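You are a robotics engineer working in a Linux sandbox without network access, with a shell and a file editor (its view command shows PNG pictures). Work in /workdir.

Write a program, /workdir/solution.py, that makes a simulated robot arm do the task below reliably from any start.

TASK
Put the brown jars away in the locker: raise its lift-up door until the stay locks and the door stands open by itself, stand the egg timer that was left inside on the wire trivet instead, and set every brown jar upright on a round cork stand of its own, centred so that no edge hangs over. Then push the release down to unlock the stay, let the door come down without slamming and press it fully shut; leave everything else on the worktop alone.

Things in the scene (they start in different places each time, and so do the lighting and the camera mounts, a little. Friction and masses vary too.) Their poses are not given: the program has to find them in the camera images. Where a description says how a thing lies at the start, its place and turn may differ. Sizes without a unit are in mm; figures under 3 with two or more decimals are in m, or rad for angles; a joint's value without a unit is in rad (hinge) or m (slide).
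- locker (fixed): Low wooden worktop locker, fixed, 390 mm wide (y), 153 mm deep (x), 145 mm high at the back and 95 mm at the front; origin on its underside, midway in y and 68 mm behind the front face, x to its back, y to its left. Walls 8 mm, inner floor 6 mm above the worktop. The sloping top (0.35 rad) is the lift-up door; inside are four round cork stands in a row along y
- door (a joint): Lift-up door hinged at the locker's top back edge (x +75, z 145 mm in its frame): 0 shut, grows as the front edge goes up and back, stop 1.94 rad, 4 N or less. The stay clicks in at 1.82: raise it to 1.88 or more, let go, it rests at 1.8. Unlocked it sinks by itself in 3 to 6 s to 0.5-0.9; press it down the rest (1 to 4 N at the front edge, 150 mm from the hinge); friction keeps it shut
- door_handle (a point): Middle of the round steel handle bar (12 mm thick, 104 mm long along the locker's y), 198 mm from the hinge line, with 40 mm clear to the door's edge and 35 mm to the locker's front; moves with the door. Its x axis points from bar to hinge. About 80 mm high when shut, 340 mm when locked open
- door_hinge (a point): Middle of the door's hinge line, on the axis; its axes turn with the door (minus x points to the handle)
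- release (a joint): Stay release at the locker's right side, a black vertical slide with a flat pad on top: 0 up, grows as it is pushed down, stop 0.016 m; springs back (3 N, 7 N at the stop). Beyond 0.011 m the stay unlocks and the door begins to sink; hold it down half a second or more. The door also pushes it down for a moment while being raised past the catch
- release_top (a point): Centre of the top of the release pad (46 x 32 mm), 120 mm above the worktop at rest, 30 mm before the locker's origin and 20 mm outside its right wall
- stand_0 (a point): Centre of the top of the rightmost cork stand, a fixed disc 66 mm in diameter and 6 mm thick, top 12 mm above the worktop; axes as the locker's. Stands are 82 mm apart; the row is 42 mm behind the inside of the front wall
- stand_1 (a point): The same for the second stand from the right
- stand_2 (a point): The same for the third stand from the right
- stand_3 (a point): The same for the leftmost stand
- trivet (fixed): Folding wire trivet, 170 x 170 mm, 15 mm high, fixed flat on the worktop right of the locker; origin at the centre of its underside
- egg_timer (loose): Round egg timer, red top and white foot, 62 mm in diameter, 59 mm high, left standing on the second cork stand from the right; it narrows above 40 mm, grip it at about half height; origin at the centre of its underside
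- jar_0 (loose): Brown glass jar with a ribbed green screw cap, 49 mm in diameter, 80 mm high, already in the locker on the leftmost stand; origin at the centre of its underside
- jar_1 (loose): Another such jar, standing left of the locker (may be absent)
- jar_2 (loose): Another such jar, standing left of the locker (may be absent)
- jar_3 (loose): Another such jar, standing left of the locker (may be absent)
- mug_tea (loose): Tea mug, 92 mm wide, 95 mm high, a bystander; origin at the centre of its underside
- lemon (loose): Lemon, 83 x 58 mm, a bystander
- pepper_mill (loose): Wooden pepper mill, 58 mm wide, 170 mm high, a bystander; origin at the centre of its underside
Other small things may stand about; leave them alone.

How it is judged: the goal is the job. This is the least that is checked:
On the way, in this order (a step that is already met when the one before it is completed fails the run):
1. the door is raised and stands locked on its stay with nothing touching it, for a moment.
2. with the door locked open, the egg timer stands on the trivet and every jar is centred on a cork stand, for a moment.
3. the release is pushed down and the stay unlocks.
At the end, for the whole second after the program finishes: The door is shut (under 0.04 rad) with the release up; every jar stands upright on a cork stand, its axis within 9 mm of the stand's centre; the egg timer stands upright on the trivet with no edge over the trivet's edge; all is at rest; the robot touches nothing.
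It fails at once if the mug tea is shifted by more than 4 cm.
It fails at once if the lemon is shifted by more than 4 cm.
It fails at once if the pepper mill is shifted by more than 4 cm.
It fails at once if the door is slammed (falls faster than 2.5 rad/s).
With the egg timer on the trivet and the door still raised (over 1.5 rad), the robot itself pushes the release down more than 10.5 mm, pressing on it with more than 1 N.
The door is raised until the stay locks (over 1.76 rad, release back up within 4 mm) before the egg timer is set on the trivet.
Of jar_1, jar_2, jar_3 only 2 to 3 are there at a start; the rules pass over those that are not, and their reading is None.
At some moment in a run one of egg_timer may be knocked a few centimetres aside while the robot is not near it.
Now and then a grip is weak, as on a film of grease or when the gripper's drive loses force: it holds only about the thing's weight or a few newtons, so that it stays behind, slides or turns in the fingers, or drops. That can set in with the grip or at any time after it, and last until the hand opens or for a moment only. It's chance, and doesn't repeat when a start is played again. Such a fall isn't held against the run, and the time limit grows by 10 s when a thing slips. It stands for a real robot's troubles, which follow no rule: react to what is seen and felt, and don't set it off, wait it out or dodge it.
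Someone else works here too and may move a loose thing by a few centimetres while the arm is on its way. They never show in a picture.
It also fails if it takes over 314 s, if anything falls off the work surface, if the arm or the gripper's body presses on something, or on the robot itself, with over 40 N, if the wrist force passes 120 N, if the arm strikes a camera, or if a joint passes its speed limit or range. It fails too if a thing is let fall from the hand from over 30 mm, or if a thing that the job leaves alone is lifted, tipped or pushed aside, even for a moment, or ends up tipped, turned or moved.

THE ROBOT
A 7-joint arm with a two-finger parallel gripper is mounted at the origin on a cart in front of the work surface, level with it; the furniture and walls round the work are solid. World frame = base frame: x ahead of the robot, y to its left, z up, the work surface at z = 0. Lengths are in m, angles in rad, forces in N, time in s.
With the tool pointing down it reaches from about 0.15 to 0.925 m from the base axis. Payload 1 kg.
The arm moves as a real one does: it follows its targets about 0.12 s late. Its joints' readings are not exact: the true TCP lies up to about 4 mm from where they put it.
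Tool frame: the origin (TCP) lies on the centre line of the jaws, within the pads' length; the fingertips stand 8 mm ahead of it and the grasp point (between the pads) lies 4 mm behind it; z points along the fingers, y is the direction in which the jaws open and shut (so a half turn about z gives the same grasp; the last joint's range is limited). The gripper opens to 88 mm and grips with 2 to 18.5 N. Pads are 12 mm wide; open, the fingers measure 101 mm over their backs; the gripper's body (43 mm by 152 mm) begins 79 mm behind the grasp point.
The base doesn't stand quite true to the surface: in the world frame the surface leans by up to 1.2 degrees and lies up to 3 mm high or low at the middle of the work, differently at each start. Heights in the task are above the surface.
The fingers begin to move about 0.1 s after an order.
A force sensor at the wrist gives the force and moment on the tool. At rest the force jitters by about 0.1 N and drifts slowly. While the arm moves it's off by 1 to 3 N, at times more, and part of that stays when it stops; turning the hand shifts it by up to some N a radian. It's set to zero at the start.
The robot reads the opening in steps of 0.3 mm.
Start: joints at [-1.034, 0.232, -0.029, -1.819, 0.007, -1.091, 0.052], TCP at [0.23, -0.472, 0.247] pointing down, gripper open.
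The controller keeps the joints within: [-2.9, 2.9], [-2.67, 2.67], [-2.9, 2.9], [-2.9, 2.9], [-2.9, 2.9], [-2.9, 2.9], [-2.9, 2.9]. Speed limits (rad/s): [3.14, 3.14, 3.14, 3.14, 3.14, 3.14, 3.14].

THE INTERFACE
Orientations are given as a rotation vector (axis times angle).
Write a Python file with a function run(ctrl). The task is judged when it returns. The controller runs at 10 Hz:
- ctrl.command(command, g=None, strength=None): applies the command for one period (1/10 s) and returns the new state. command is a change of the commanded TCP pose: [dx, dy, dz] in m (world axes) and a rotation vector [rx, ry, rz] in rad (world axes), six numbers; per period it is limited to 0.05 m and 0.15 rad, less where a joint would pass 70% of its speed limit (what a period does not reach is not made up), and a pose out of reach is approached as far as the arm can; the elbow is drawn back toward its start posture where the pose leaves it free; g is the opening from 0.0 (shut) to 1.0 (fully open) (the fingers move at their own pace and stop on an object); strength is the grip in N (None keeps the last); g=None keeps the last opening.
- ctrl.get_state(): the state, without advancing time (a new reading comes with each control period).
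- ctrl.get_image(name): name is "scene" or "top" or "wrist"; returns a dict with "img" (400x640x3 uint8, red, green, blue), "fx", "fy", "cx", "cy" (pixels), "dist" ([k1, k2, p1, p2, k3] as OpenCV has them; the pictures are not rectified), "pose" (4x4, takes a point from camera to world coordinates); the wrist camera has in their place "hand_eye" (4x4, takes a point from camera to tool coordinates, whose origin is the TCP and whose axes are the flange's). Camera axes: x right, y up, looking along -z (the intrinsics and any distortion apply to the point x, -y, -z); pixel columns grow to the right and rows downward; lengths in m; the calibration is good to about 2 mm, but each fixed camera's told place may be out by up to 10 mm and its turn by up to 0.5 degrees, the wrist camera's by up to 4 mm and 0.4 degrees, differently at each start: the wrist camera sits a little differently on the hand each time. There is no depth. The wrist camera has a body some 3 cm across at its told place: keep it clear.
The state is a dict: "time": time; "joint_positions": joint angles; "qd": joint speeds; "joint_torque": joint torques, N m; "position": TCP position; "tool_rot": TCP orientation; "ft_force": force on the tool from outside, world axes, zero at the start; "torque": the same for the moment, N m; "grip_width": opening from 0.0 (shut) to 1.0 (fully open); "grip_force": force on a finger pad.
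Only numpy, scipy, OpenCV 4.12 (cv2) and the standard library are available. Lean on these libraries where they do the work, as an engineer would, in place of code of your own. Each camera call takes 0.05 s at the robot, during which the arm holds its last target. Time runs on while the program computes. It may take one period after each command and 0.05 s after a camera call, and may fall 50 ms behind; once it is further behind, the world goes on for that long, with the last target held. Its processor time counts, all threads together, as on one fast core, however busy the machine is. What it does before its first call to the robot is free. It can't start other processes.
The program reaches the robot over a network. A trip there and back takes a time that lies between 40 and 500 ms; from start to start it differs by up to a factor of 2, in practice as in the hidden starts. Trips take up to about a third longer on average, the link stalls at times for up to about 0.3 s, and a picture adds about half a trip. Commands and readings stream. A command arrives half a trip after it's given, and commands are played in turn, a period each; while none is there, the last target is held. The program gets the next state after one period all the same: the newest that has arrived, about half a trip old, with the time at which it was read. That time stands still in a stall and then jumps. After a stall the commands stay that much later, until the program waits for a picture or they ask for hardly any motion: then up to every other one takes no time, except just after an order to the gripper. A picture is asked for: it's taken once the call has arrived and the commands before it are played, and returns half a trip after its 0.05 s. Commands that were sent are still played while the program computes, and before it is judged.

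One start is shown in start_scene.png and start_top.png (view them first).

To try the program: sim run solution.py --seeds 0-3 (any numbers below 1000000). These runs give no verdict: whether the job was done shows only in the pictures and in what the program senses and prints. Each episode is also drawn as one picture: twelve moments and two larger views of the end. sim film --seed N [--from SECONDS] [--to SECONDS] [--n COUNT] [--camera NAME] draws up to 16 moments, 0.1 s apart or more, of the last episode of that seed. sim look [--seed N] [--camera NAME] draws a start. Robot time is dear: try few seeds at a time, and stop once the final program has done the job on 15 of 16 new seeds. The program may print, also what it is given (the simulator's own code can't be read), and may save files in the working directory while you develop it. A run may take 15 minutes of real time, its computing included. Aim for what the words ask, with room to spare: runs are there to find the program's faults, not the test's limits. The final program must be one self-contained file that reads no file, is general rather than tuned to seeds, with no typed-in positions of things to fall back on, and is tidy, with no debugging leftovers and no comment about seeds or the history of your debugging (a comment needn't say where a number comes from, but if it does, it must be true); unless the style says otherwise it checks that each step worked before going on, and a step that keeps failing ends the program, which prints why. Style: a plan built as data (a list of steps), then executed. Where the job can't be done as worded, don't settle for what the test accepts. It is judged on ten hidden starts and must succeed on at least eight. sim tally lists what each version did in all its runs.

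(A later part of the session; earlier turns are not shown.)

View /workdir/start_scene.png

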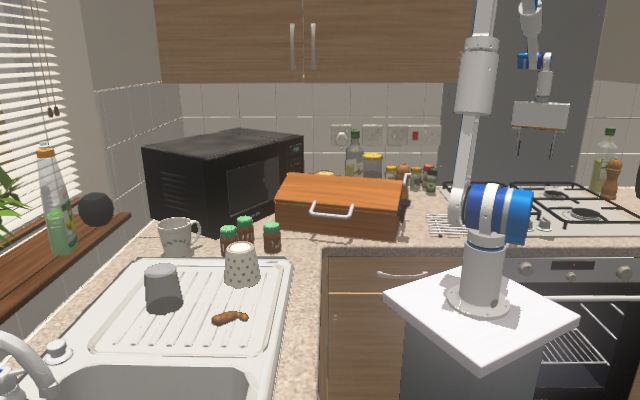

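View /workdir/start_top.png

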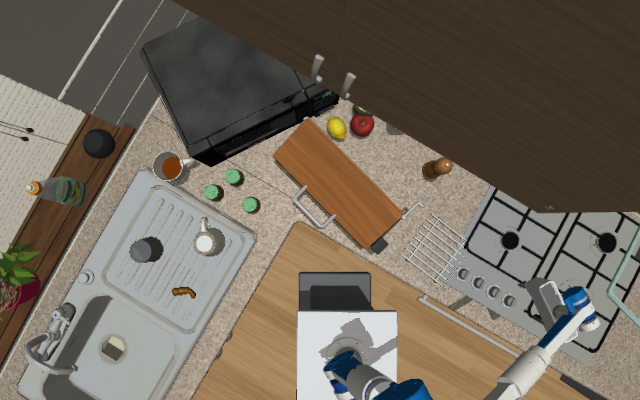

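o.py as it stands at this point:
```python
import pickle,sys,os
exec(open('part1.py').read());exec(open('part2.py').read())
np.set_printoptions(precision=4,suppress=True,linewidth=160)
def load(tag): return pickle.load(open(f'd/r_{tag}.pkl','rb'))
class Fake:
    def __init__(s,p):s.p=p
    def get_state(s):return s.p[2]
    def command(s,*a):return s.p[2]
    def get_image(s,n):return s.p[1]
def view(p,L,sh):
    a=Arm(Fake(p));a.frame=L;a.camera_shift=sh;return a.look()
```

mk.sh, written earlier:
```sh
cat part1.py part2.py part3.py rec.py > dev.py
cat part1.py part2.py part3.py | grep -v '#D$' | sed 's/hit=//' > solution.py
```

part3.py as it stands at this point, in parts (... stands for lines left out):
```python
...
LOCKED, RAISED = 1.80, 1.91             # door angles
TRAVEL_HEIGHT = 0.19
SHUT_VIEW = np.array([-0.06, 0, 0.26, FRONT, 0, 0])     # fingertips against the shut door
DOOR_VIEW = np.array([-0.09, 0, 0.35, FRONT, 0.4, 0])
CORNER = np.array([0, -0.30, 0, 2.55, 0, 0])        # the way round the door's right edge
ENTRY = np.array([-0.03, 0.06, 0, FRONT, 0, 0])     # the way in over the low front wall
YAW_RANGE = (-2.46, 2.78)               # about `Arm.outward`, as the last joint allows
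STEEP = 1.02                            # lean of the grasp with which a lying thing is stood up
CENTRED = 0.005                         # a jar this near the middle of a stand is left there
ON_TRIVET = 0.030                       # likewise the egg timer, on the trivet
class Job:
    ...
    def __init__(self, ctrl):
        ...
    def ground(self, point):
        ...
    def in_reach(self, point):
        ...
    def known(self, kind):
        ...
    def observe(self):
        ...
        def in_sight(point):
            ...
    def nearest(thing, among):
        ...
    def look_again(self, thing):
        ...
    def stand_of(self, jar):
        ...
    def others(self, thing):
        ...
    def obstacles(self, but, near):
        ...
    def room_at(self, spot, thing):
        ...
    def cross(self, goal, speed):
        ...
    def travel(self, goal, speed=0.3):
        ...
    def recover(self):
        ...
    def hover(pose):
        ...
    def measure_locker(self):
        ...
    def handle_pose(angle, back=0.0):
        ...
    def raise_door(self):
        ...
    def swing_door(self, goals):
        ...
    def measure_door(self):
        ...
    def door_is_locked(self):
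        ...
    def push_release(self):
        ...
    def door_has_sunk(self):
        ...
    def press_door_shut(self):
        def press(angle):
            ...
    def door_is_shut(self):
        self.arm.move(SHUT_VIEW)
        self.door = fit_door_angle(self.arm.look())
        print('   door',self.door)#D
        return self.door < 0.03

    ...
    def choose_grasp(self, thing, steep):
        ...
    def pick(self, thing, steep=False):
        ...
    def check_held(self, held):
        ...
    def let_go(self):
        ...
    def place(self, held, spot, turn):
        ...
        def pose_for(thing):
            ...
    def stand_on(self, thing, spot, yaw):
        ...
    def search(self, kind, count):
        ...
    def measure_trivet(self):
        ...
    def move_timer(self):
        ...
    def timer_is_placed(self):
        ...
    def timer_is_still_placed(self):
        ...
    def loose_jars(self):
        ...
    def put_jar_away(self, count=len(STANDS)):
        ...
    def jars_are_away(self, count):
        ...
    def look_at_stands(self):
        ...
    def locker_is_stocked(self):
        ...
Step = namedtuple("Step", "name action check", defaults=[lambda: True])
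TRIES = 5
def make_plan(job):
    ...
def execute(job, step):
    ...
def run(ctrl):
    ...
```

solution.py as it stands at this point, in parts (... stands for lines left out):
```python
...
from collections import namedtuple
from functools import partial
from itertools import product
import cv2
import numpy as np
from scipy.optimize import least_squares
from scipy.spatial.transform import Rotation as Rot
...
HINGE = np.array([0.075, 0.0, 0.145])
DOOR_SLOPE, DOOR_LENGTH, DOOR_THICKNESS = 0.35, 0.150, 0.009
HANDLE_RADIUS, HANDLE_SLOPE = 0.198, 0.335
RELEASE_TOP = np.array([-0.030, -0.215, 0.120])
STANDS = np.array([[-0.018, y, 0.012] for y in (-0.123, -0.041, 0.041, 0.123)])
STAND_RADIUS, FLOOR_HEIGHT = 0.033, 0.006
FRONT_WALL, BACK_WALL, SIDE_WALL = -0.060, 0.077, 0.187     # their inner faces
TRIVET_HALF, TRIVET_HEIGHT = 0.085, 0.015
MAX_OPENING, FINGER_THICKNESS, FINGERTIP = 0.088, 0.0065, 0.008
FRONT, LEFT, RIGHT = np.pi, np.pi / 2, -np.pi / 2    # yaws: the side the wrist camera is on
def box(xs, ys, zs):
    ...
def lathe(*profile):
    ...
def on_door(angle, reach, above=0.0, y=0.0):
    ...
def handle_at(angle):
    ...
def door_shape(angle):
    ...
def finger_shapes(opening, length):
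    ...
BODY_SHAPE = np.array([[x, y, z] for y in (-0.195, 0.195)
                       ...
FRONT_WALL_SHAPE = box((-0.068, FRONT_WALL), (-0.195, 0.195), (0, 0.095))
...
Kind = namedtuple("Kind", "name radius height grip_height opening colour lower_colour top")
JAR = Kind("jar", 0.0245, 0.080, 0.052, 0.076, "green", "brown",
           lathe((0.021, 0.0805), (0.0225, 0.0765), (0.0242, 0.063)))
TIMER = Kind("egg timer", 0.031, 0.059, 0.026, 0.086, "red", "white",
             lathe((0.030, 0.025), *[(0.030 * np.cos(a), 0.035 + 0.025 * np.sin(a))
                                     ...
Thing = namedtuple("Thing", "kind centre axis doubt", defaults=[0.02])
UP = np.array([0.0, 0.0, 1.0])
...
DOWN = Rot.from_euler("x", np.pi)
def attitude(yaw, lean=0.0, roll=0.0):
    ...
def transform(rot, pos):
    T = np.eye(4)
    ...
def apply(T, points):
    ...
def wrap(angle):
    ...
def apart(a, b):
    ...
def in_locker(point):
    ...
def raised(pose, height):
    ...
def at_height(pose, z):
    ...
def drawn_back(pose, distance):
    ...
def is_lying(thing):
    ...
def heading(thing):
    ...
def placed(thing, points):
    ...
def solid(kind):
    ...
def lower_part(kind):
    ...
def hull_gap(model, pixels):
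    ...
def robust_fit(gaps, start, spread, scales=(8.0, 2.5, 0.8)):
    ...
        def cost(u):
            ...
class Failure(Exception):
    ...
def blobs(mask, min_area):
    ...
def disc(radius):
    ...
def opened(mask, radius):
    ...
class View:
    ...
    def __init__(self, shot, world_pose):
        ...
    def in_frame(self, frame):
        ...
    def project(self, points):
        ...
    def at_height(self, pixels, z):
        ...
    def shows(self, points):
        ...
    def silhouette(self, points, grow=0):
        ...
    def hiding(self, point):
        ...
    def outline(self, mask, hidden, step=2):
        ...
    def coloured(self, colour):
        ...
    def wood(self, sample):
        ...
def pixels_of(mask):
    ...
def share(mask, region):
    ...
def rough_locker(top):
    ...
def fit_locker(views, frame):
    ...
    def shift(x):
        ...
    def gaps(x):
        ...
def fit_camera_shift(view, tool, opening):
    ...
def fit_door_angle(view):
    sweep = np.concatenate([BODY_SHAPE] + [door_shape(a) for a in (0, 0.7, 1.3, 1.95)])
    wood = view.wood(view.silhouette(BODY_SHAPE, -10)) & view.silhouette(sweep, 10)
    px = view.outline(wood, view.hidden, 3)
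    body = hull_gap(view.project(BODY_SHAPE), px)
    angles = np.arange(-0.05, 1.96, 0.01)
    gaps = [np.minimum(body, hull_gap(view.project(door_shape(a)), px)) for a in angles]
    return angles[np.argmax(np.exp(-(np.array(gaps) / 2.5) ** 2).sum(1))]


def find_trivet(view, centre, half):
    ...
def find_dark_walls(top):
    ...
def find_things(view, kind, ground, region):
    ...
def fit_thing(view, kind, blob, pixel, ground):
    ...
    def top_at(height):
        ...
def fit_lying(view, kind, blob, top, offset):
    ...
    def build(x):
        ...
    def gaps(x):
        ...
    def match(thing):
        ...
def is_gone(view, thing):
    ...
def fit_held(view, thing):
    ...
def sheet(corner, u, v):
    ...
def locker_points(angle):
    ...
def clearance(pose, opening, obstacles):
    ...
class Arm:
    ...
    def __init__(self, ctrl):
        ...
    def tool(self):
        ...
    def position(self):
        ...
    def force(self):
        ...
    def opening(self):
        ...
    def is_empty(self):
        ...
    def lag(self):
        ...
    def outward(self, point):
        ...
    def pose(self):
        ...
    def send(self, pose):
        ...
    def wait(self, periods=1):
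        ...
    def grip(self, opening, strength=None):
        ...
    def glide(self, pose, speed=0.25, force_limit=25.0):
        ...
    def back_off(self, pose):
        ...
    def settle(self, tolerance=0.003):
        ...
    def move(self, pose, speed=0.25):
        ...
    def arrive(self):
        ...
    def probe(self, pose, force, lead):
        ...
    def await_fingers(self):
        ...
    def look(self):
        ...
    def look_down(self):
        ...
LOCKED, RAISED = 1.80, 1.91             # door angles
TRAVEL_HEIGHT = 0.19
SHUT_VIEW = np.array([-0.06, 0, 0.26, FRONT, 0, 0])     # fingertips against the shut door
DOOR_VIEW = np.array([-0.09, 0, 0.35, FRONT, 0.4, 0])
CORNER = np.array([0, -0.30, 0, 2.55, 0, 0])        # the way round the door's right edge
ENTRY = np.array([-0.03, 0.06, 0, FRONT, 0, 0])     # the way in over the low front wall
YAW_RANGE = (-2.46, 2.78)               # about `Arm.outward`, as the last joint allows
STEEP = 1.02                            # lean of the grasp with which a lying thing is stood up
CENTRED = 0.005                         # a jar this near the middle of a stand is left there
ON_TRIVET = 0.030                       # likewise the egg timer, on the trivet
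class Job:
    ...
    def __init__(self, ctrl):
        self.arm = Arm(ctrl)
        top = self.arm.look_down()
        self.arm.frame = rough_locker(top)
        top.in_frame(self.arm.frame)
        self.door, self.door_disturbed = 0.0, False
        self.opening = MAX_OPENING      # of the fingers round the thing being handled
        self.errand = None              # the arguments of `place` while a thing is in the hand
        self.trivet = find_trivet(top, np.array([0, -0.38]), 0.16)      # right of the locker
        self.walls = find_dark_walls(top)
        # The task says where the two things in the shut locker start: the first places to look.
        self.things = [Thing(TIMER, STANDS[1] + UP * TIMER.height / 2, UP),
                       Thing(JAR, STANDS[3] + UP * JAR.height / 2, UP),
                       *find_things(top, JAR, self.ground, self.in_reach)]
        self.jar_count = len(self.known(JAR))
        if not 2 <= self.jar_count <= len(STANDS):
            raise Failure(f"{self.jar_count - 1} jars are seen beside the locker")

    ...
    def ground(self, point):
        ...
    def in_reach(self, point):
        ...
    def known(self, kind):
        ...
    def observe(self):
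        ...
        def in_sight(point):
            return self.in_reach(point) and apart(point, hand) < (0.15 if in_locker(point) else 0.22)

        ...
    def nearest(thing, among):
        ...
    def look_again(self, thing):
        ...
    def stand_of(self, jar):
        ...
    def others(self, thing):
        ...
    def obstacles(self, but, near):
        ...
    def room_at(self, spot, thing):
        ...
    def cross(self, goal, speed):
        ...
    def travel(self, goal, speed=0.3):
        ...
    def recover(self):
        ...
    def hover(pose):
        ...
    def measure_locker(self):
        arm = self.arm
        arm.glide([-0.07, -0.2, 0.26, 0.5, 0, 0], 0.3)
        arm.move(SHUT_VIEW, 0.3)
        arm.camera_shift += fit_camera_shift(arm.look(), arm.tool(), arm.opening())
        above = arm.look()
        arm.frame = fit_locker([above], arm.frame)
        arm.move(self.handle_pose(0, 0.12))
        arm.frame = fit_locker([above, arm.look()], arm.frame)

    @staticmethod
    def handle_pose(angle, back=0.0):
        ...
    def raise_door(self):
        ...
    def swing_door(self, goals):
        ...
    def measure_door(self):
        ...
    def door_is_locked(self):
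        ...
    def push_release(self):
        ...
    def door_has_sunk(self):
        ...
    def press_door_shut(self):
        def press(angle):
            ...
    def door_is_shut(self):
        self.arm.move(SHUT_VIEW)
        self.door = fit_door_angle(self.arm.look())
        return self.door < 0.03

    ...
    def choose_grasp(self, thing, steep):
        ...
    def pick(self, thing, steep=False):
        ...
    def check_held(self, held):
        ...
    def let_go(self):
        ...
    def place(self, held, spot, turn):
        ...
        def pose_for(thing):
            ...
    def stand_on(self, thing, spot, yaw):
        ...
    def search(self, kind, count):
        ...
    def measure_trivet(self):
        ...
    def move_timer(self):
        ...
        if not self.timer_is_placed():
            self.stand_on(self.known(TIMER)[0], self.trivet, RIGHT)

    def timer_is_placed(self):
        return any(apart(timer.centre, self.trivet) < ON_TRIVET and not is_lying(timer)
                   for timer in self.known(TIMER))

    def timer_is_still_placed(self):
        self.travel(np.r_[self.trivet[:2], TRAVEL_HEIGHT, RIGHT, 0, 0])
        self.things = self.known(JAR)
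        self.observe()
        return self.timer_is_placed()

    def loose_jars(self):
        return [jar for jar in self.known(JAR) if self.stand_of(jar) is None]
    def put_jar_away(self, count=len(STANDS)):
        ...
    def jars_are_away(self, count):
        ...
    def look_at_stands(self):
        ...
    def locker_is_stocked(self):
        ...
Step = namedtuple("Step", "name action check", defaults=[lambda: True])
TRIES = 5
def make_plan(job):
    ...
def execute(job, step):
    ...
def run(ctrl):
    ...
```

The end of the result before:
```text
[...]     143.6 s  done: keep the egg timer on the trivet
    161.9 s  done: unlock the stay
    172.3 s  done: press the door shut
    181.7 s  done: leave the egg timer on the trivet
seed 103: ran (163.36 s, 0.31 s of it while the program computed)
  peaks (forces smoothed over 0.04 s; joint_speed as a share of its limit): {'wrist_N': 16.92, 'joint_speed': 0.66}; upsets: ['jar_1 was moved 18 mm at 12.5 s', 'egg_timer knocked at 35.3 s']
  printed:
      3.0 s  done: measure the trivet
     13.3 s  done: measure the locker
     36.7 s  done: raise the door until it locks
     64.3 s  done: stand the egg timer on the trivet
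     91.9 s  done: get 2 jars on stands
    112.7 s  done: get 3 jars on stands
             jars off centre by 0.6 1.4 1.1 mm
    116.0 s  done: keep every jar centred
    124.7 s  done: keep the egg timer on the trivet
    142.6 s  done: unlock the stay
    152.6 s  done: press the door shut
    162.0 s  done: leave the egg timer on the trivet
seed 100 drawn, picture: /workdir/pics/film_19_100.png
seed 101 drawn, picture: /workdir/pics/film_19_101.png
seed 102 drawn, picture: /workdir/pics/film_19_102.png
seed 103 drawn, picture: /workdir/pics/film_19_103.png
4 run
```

```bash
cd /workdir; cat > ver.py <<'E'
import sys,subprocess,cv2,numpy as np,re
rows=[]
for a in sys.argv[1:]:
    seed,t,e=a.split(':');r=[]
    for tt,cam in((float(t)-1.9,'wrist'),(float(t)-.1,'wrist'),(float(e)-.1,'wrist'),(float(e),'scene')):
        o=subprocess.run(f'sim film --seed {seed} --from {tt:.1f} --to {tt+.1:.1f} --n 1 --camera {cam}',shell=True,capture_output=True,text=True).stdout
        im=cv2.imread(re.search(r'/workdir\S+',o).group());r.append(im)
    if not rows:print(r[0].shape)
    rows.append(np.hstack([cv2.resize(i,(480,int(480*i.shape[0]/i.shape[1])),interpolation=cv2.INTER_CUBIC) for i in r]))
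cv2.imwrite('m.png',np.vstack(rows))
E
python ver.py 100:147.8:193.7 101:118.3:164.8 102:116:181.7 103:116:162; cp $(sim film --seed 100 --from 95.5 --to 103 --n 16 --camera wrist | grep -o '/workdir.*') f.png; sim tally | tail -2
```

View /workdir/m.png

View /workdir/f.png

```text
(450, 1200, 3)
version 12, dev.py: 1 runs, on seeds 9; peak wrist force 18 N, highest fall 40 mm, largest shift of a thing to be left alone 1 mm
version 13, solution.py as it stands: 4 runs, on seeds 100-103; peak wrist force 22 N, highest fall 0 mm, largest shift of a thing to be left alone 1 mm
```

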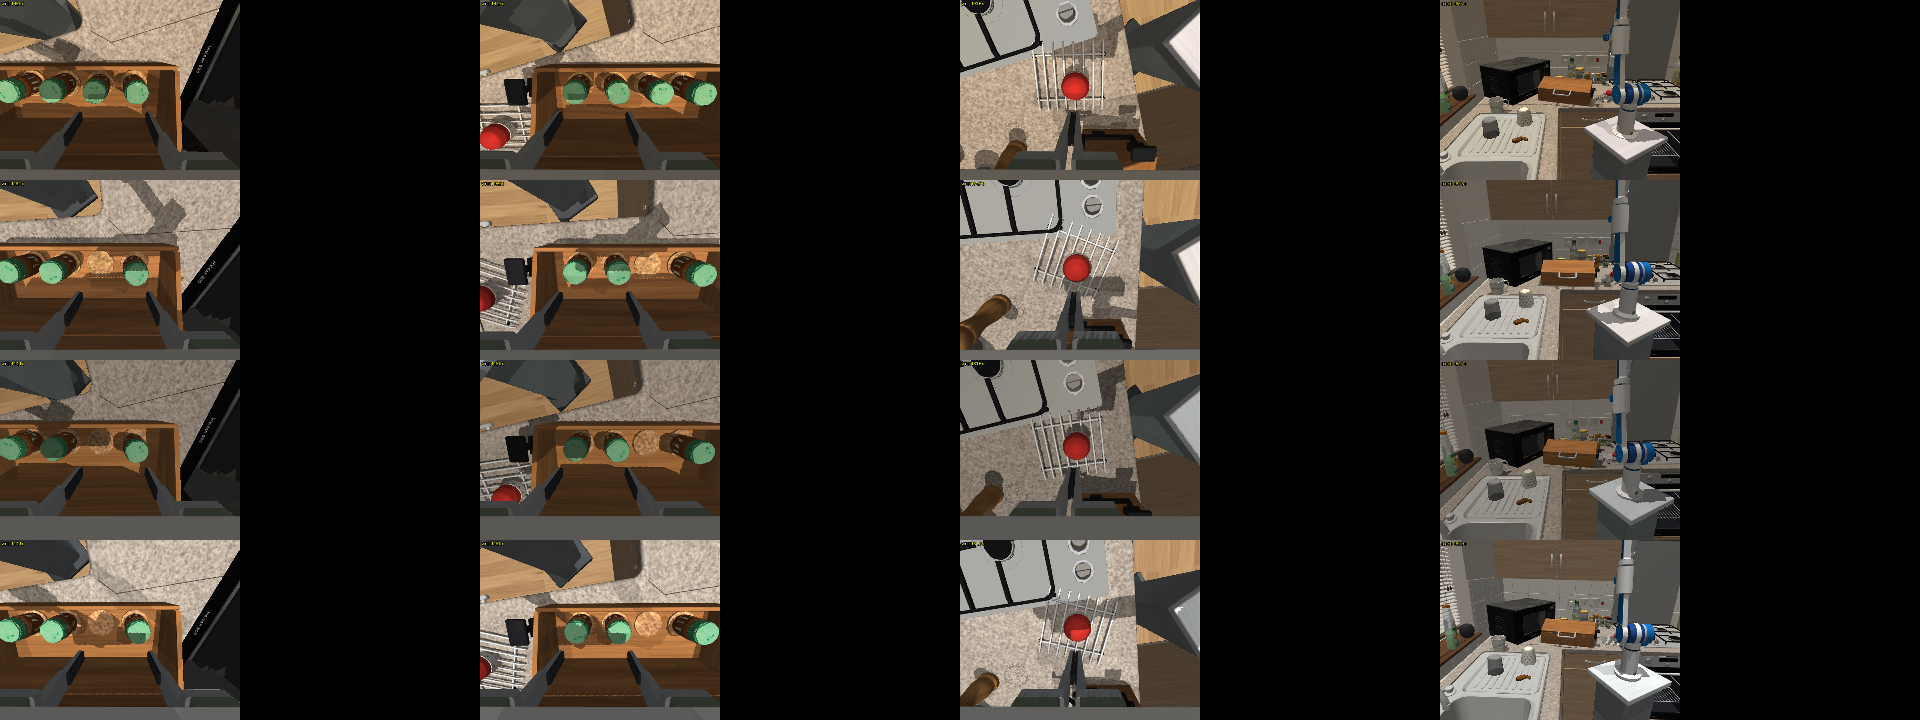

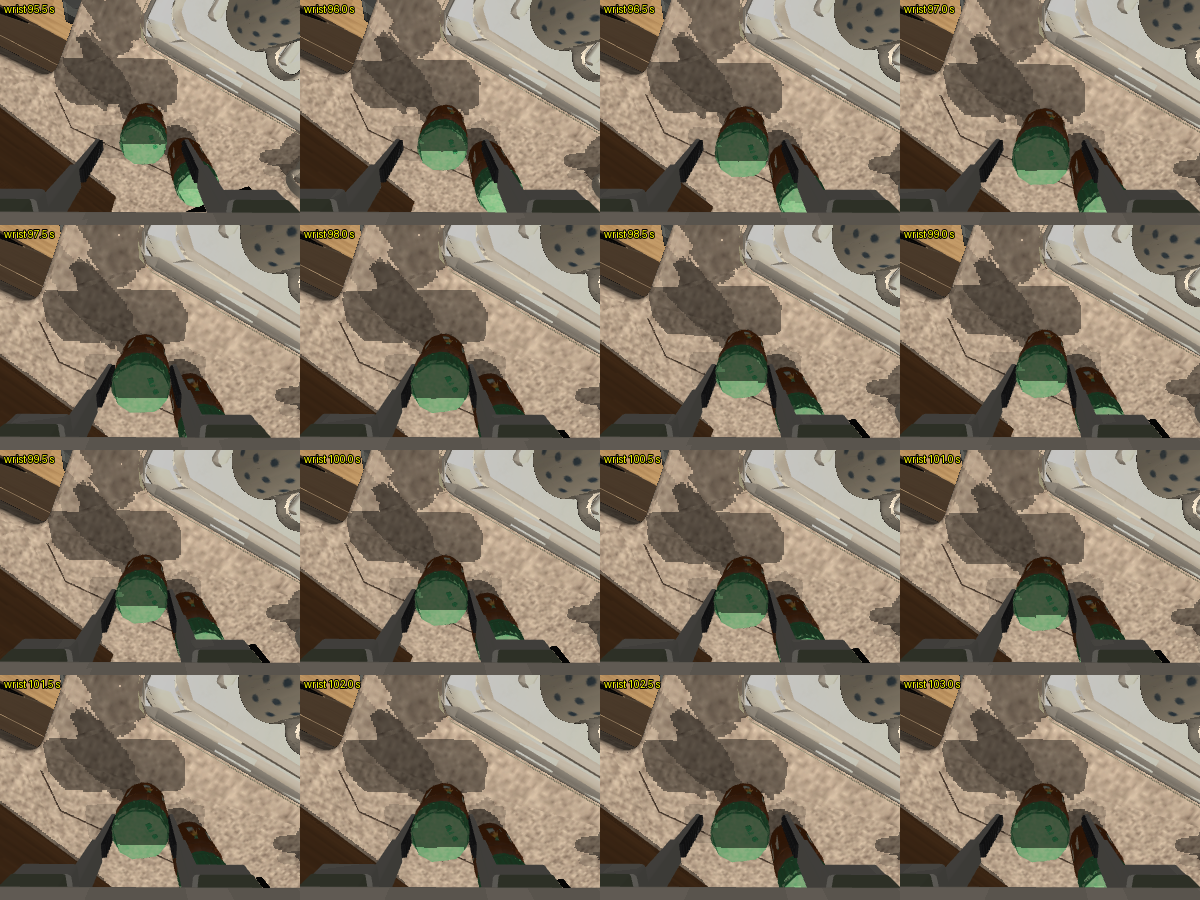

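```bash
cd /workdir; python - <<'E'
s=open('part3.py').read()
s=s.replace('''            return self.in_reach(point) and apart(point, hand) < (0.15 if in_locker(point) else 0.22)''','''            near = apart(point, hand) < (0.15 if in_locker(point) else 0.22)
            return near and self.in_reach(point)''')
s=s.replace('''    def timer_is_still_placed(self):
''','''    def timer_is_still_placed(self):
        self.arm.grip(MAX_OPENING)
''')
open('part3.py','w').write(s)
E
sh mk.sh; sim run solution.py --seeds 200-203 | tee a1.txt | grep -v " s  done: [^kl]"
```

```text
seed 200: ran (179.77 s, 0.28 s of it while the program computed)
  peaks (forces smoothed over 0.04 s; joint_speed as a share of its limit): {'wrist_N': 20.81, 'joint_speed': 0.64}
  printed:
             jars off centre by 0.9 1.6 2.9 mm
    112.0 s  done: keep every jar centred
    121.0 s  done: keep the egg timer on the trivet
    149.1 s  not done: press the door shut: the check afterwards failed
    156.4 s  not done: press the door shut: the check afterwards failed
    163.7 s  not done: press the door shut: the check afterwards failed
    171.1 s  not done: press the door shut: the check afterwards failed
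    178.4 s  not done: press the door shut: the check afterwards failed
    Stopped: could not press the door shut in 5 tries: the check afterwards failed
seed 201: ran (200.85 s, 0.47 s of it while the program computed)
  peaks (forces smoothed over 0.04 s; joint_speed as a share of its limit): {'wrist_N': 15.59, 'joint_speed': 0.65}; upsets: ['egg_timer knocked at 66.8 s']
  printed:
             jars off centre by 0.5 1.6 0.6 2.1 mm
    133.8 s  done: keep every jar centred
    142.6 s  not done: keep the egg timer on the trivet: the check afterwards failed
    162.0 s  done: keep the egg timer on the trivet
    199.5 s  done: leave the egg timer on the trivet
seed 202: ran (178.92 s, 0.1 s of it while the program computed)
  peaks (forces smoothed over 0.04 s; joint_speed as a share of its limit): {'wrist_N': 17.25, 'joint_speed': 0.68}; upsets: ['egg_timer knocked at 21.2 s']
  printed:
     48.8 s  not done: stand the egg timer on the trivet: the egg timer stayed behind
             jars off centre by 0.3 3.0 3.5 mm
    130.8 s  done: keep every jar centred
    139.6 s  done: keep the egg timer on the trivet
    177.6 s  done: leave the egg timer on the trivet
seed 203: ran (165.43 s, 0.37 s of it while the program computed)
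  peaks (forces smoothed over 0.04 s; joint_speed as a share of its limit): {'wrist_N': 18.32, 'joint_speed': 0.62}; upsets: ['jar_1 was moved 23 mm at 12.4 s', 'egg_timer knocked at 25.6 s']
  printed:
             jars off centre by 1.2 0.7 3.8 mm
    117.8 s  done: keep every jar centred
    126.7 s  done: keep the egg timer on the trivet
    164.1 s  done: leave the egg timer on the trivet
seed 200 drawn, picture: /workdir/pics/film_23_200.png
seed 201 drawn, picture: /workdir/pics/film_23_201.png
seed 202 drawn, picture: /workdir/pics/film_23_202.png
seed 203 drawn, picture: /workdir/pics/film_23_203.png
4 run
```

```bash
cd /workdir; a=$(sim film --seed 200 --from 178.2 --to 178.3 --n 1 --camera scene | grep -o '/workdir.*'); b=$(sim film --seed 200 --from 178.2 --to 178.3 --n 1 --camera wrist | grep -o '/workdir.*'); c=$(sim film --seed 200 --from 9.0 --to 9.1 --n 1 --camera wrist | grep -o '/workdir.*'); python -c "
import cv2,numpy as np
cv2.imwrite('f.png',np.hstack([cv2.imread(p)[:,:600] for p in('$a','$b','$c')]))"
cat > x5.py <<'E'

def make_plan(job,_mp=make_plan):
    return _mp(job)[:2]+[Step('x',job.door_is_shut),Step('y',lambda:(job.arm.grip(0),job.arm.wait(6),job.door_is_shut()))]
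E
cat part1.py part2.py part3.py x5.py rec.py > dev.py; sim run dev.py --seeds 200
```

View /workdir/f.png

```text
seed 200: ran (20.18 s, 0.2 s of it while the program computed)
  peaks (forces smoothed over 0.04 s; joint_speed as a share of its limit): {'wrist_N': 0.19, 'joint_speed': 0.64}
  printed:
      2.9 s  done: measure the trivet
       shift [-0.0002  0.002   0.0009] L [0.5342 0.0557 0.0009] [-0.0025 -0.0138 -0.7836] trivet [ 0.083  -0.3405  0.015 ]
     13.4 s  done: measure the locker
       door 0.020000000000000004
     17.4 s  done: x
       door 0.020000000000000004
     18.8 s  done: y
    tag 160235
seed 200 drawn, picture: /workdir/pics/film_24_200.png
1 run
```

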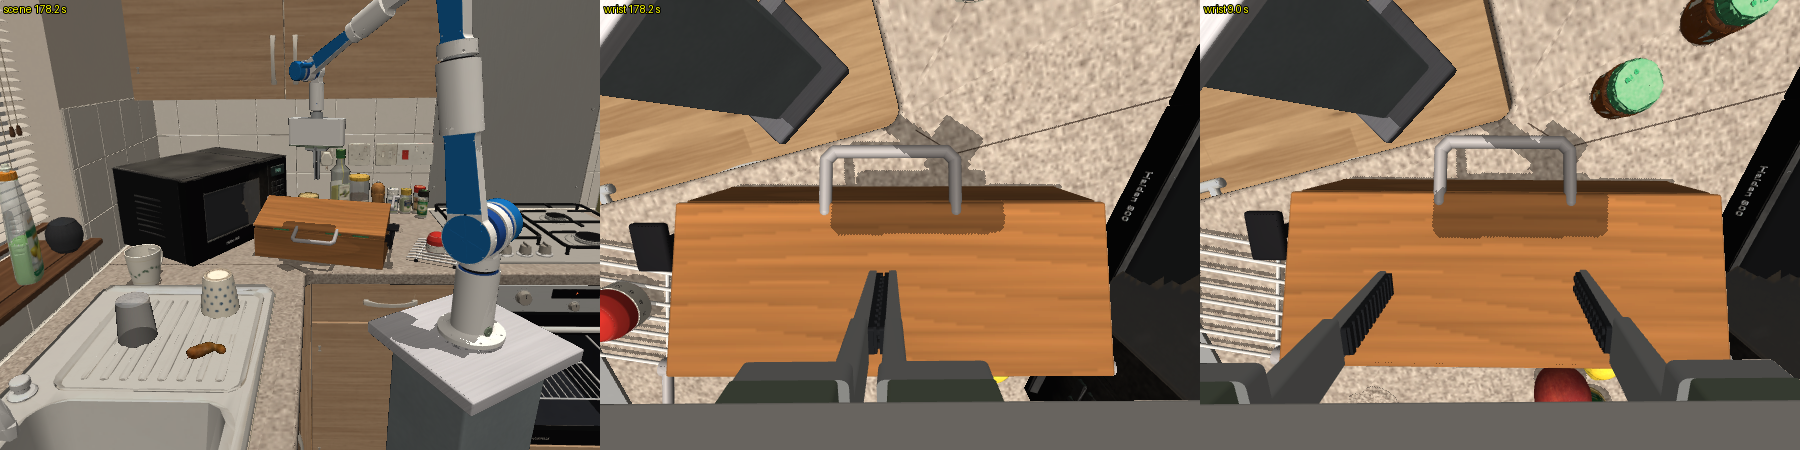

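```bash
cd /workdir; python - <<'E'
s=open('part3.py').read()
s=s.replace('''        arm.frame = fit_locker([above, arm.look()], arm.frame)
''','''        arm.frame = fit_locker([above, arm.look()], arm.frame)
        self.shut_reading = fit_door_angle(above.in_frame(arm.frame))
''')
s=s.replace('''        self.opening = MAX_OPENING  ''','''        self.shut_reading = 0.0         # the angle that the shut door shows from SHUT_VIEW
        self.opening = MAX_OPENING  ''')
s=s.replace('''        self.arm.move(SHUT_VIEW)
        self.door = fit_door_angle(self.arm.look())
''','''        self.arm.grip(MAX_OPENING)
        self.arm.move(SHUT_VIEW)
        self.door = fit_door_angle(self.arm.look()) - self.shut_reading
        print(f"         door at {self.door:.3f} rad")
''').replace("        print('   door',self.door)#D\n","")
open('part3.py','w').write(s)
s=open('part1.py').read()
s=s.replace("angles = np.arange(-0.05, 1.96, 0.01)","angles = np.r_[np.arange(-0.08, 0.12, 0.004), np.arange(0.12, 1.96, 0.01)]")
open('part1.py','w').write(s)
E
python -c "
from o import *
for tag in '160235 439388 510625 328423 332221 653339'.split():
    log,pics,dbg=load(tag);L=dbg['L']
    print(tag,[(round(p[2]['time']),round(float(fit_door_angle(view(p,L,dbg['sh']))),3)) for p in pics[3:] if np.linalg.norm(apply(np.linalg.inv(L),p[2]['position'])-[-.06,0,.26])<.025])
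"; sh mk.sh; awk 'length>100' solution.py; sim run solution.py --seeds 300-303 | tee a2.txt | grep -v " s  done: [^kl]"
```

```text
160235 [(9, 0.016), (17, 0.016), (19, 0.02)]
439388 [(10, 0.008), (293, 0.008)]
510625 [(10, 0.016)]
328423 [(10, 0.016)]
332221 [(11, 0.012)]
653339 [(10, 0.04)]
seed 300: stopped at 110.78 s: the arm or the gripper's body pressed on something with over 40 N (gripper body/arm wrist3 on microwave_c18) (110.78 s, 0.41 s of it while the program computed)
  peaks (forces smoothed over 0.04 s; joint_speed as a share of its limit): {'wrist_N': 36.55, 'joint_speed': 0.64}; upsets: ['jar_1 was moved 15 mm at 11.2 s']
  printed:
seed 301: ran (47.05 s, 0.32 s of it while the program computed)
  peaks (forces smoothed over 0.04 s; joint_speed as a share of its limit): {'wrist_N': 8.94, 'joint_speed': 0.69}
  printed:
     39.0 s  not done: stand the egg timer on the trivet: the egg timer is not where it was
     40.6 s  not done: stand the egg timer on the trivet: the egg timer is not where it was
     42.3 s  not done: stand the egg timer on the trivet: the egg timer is not where it was
     44.0 s  not done: stand the egg timer on the trivet: the egg timer is not where it was
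     45.7 s  not done: stand the egg timer on the trivet: the egg timer is not where it was
    Stopped: could not stand the egg timer on the trivet in 5 tries: the egg timer is not where it was
seed 302: ran (167.1 s, 2.72 s of it while the program computed)
  peaks (forces smoothed over 0.04 s; joint_speed as a share of its limit): {'wrist_N': 10.74, 'joint_speed': 0.69}; upsets: ['jar_1 was moved 35 mm at 11.9 s']
  printed:
    111.4 s  not done: get 3 jars on stands: the check afterwards failed
             jars off centre by 0.4 9.9 4.8 11.1 mm
    140.0 s  not done: keep every jar centred: the check afterwards failed
    145.8 s  not done: keep every jar centred: the jar does not lie as it seemed to
    151.5 s  not done: keep every jar centred: the jar does not lie as it seemed to
    157.7 s  not done: keep every jar centred: the jar does not lie as it seemed to
    165.8 s  not done: keep every jar centred: the jar does not lie as it seemed to
    Stopped: could not keep every jar centred in 5 tries: the jar does not lie as it seemed to
seed 303: ran (196.52 s, 0.25 s of it while the program computed)
  peaks (forces smoothed over 0.04 s; joint_speed as a share of its limit): {'wrist_N': 20.87, 'joint_speed': 0.65}; upsets: ['egg_timer knocked at 63.3 s']
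  printed:
             jars off centre by 1.0 1.2 1.3 2.3 mm
    129.6 s  done: keep every jar centred
    138.5 s  not done: keep the egg timer on the trivet: the check afterwards failed
    156.6 s  done: keep the egg timer on the trivet
             door at 0.000 rad
    195.2 s  done: leave the egg timer on the trivet
seed 300 drawn, picture: /workdir/pics/film_28_300.png
seed 301 drawn, picture: /workdir/pics/film_28_301.png
seed 302 drawn, picture: /workdir/pics/film_28_302.png
seed 303 drawn, picture: /workdir/pics/film_28_303.png
4 run
```

```bash
cd /workdir; cat > fm.sh <<'E'
sim film --seed $1 --from $2 --to $3 --n $4 --camera $5 | grep -o '/workdir.*'
E
a=$(sh fm.sh 300 105 110.8 8 top); b=$(sh fm.sh 300 105 110.8 8 scene); c=$(sh fm.sh 300 109 110.7 2 wrist);d=$(sh fm.sh 300 0 110.7 2 top); python -c "
import cv2,numpy as np
cv2.imwrite('f.png',np.vstack([cv2.imread(p) for p in('$a','$b','$c','$d')]))"
a=$(sh fm.sh 301 36 38.9 2 wrist); b=$(sh fm.sh 302 111.3 139.9 2 wrist); c=$(sh fm.sh 302 138 145.7 2 wrist); python -c "
import cv2,numpy as np
cv2.imwrite('m.png',np.vstack([cv2.imread(p) for p in('$a','$b','$c')]))"
```

View /workdir/f.png

View /workdir/m.png

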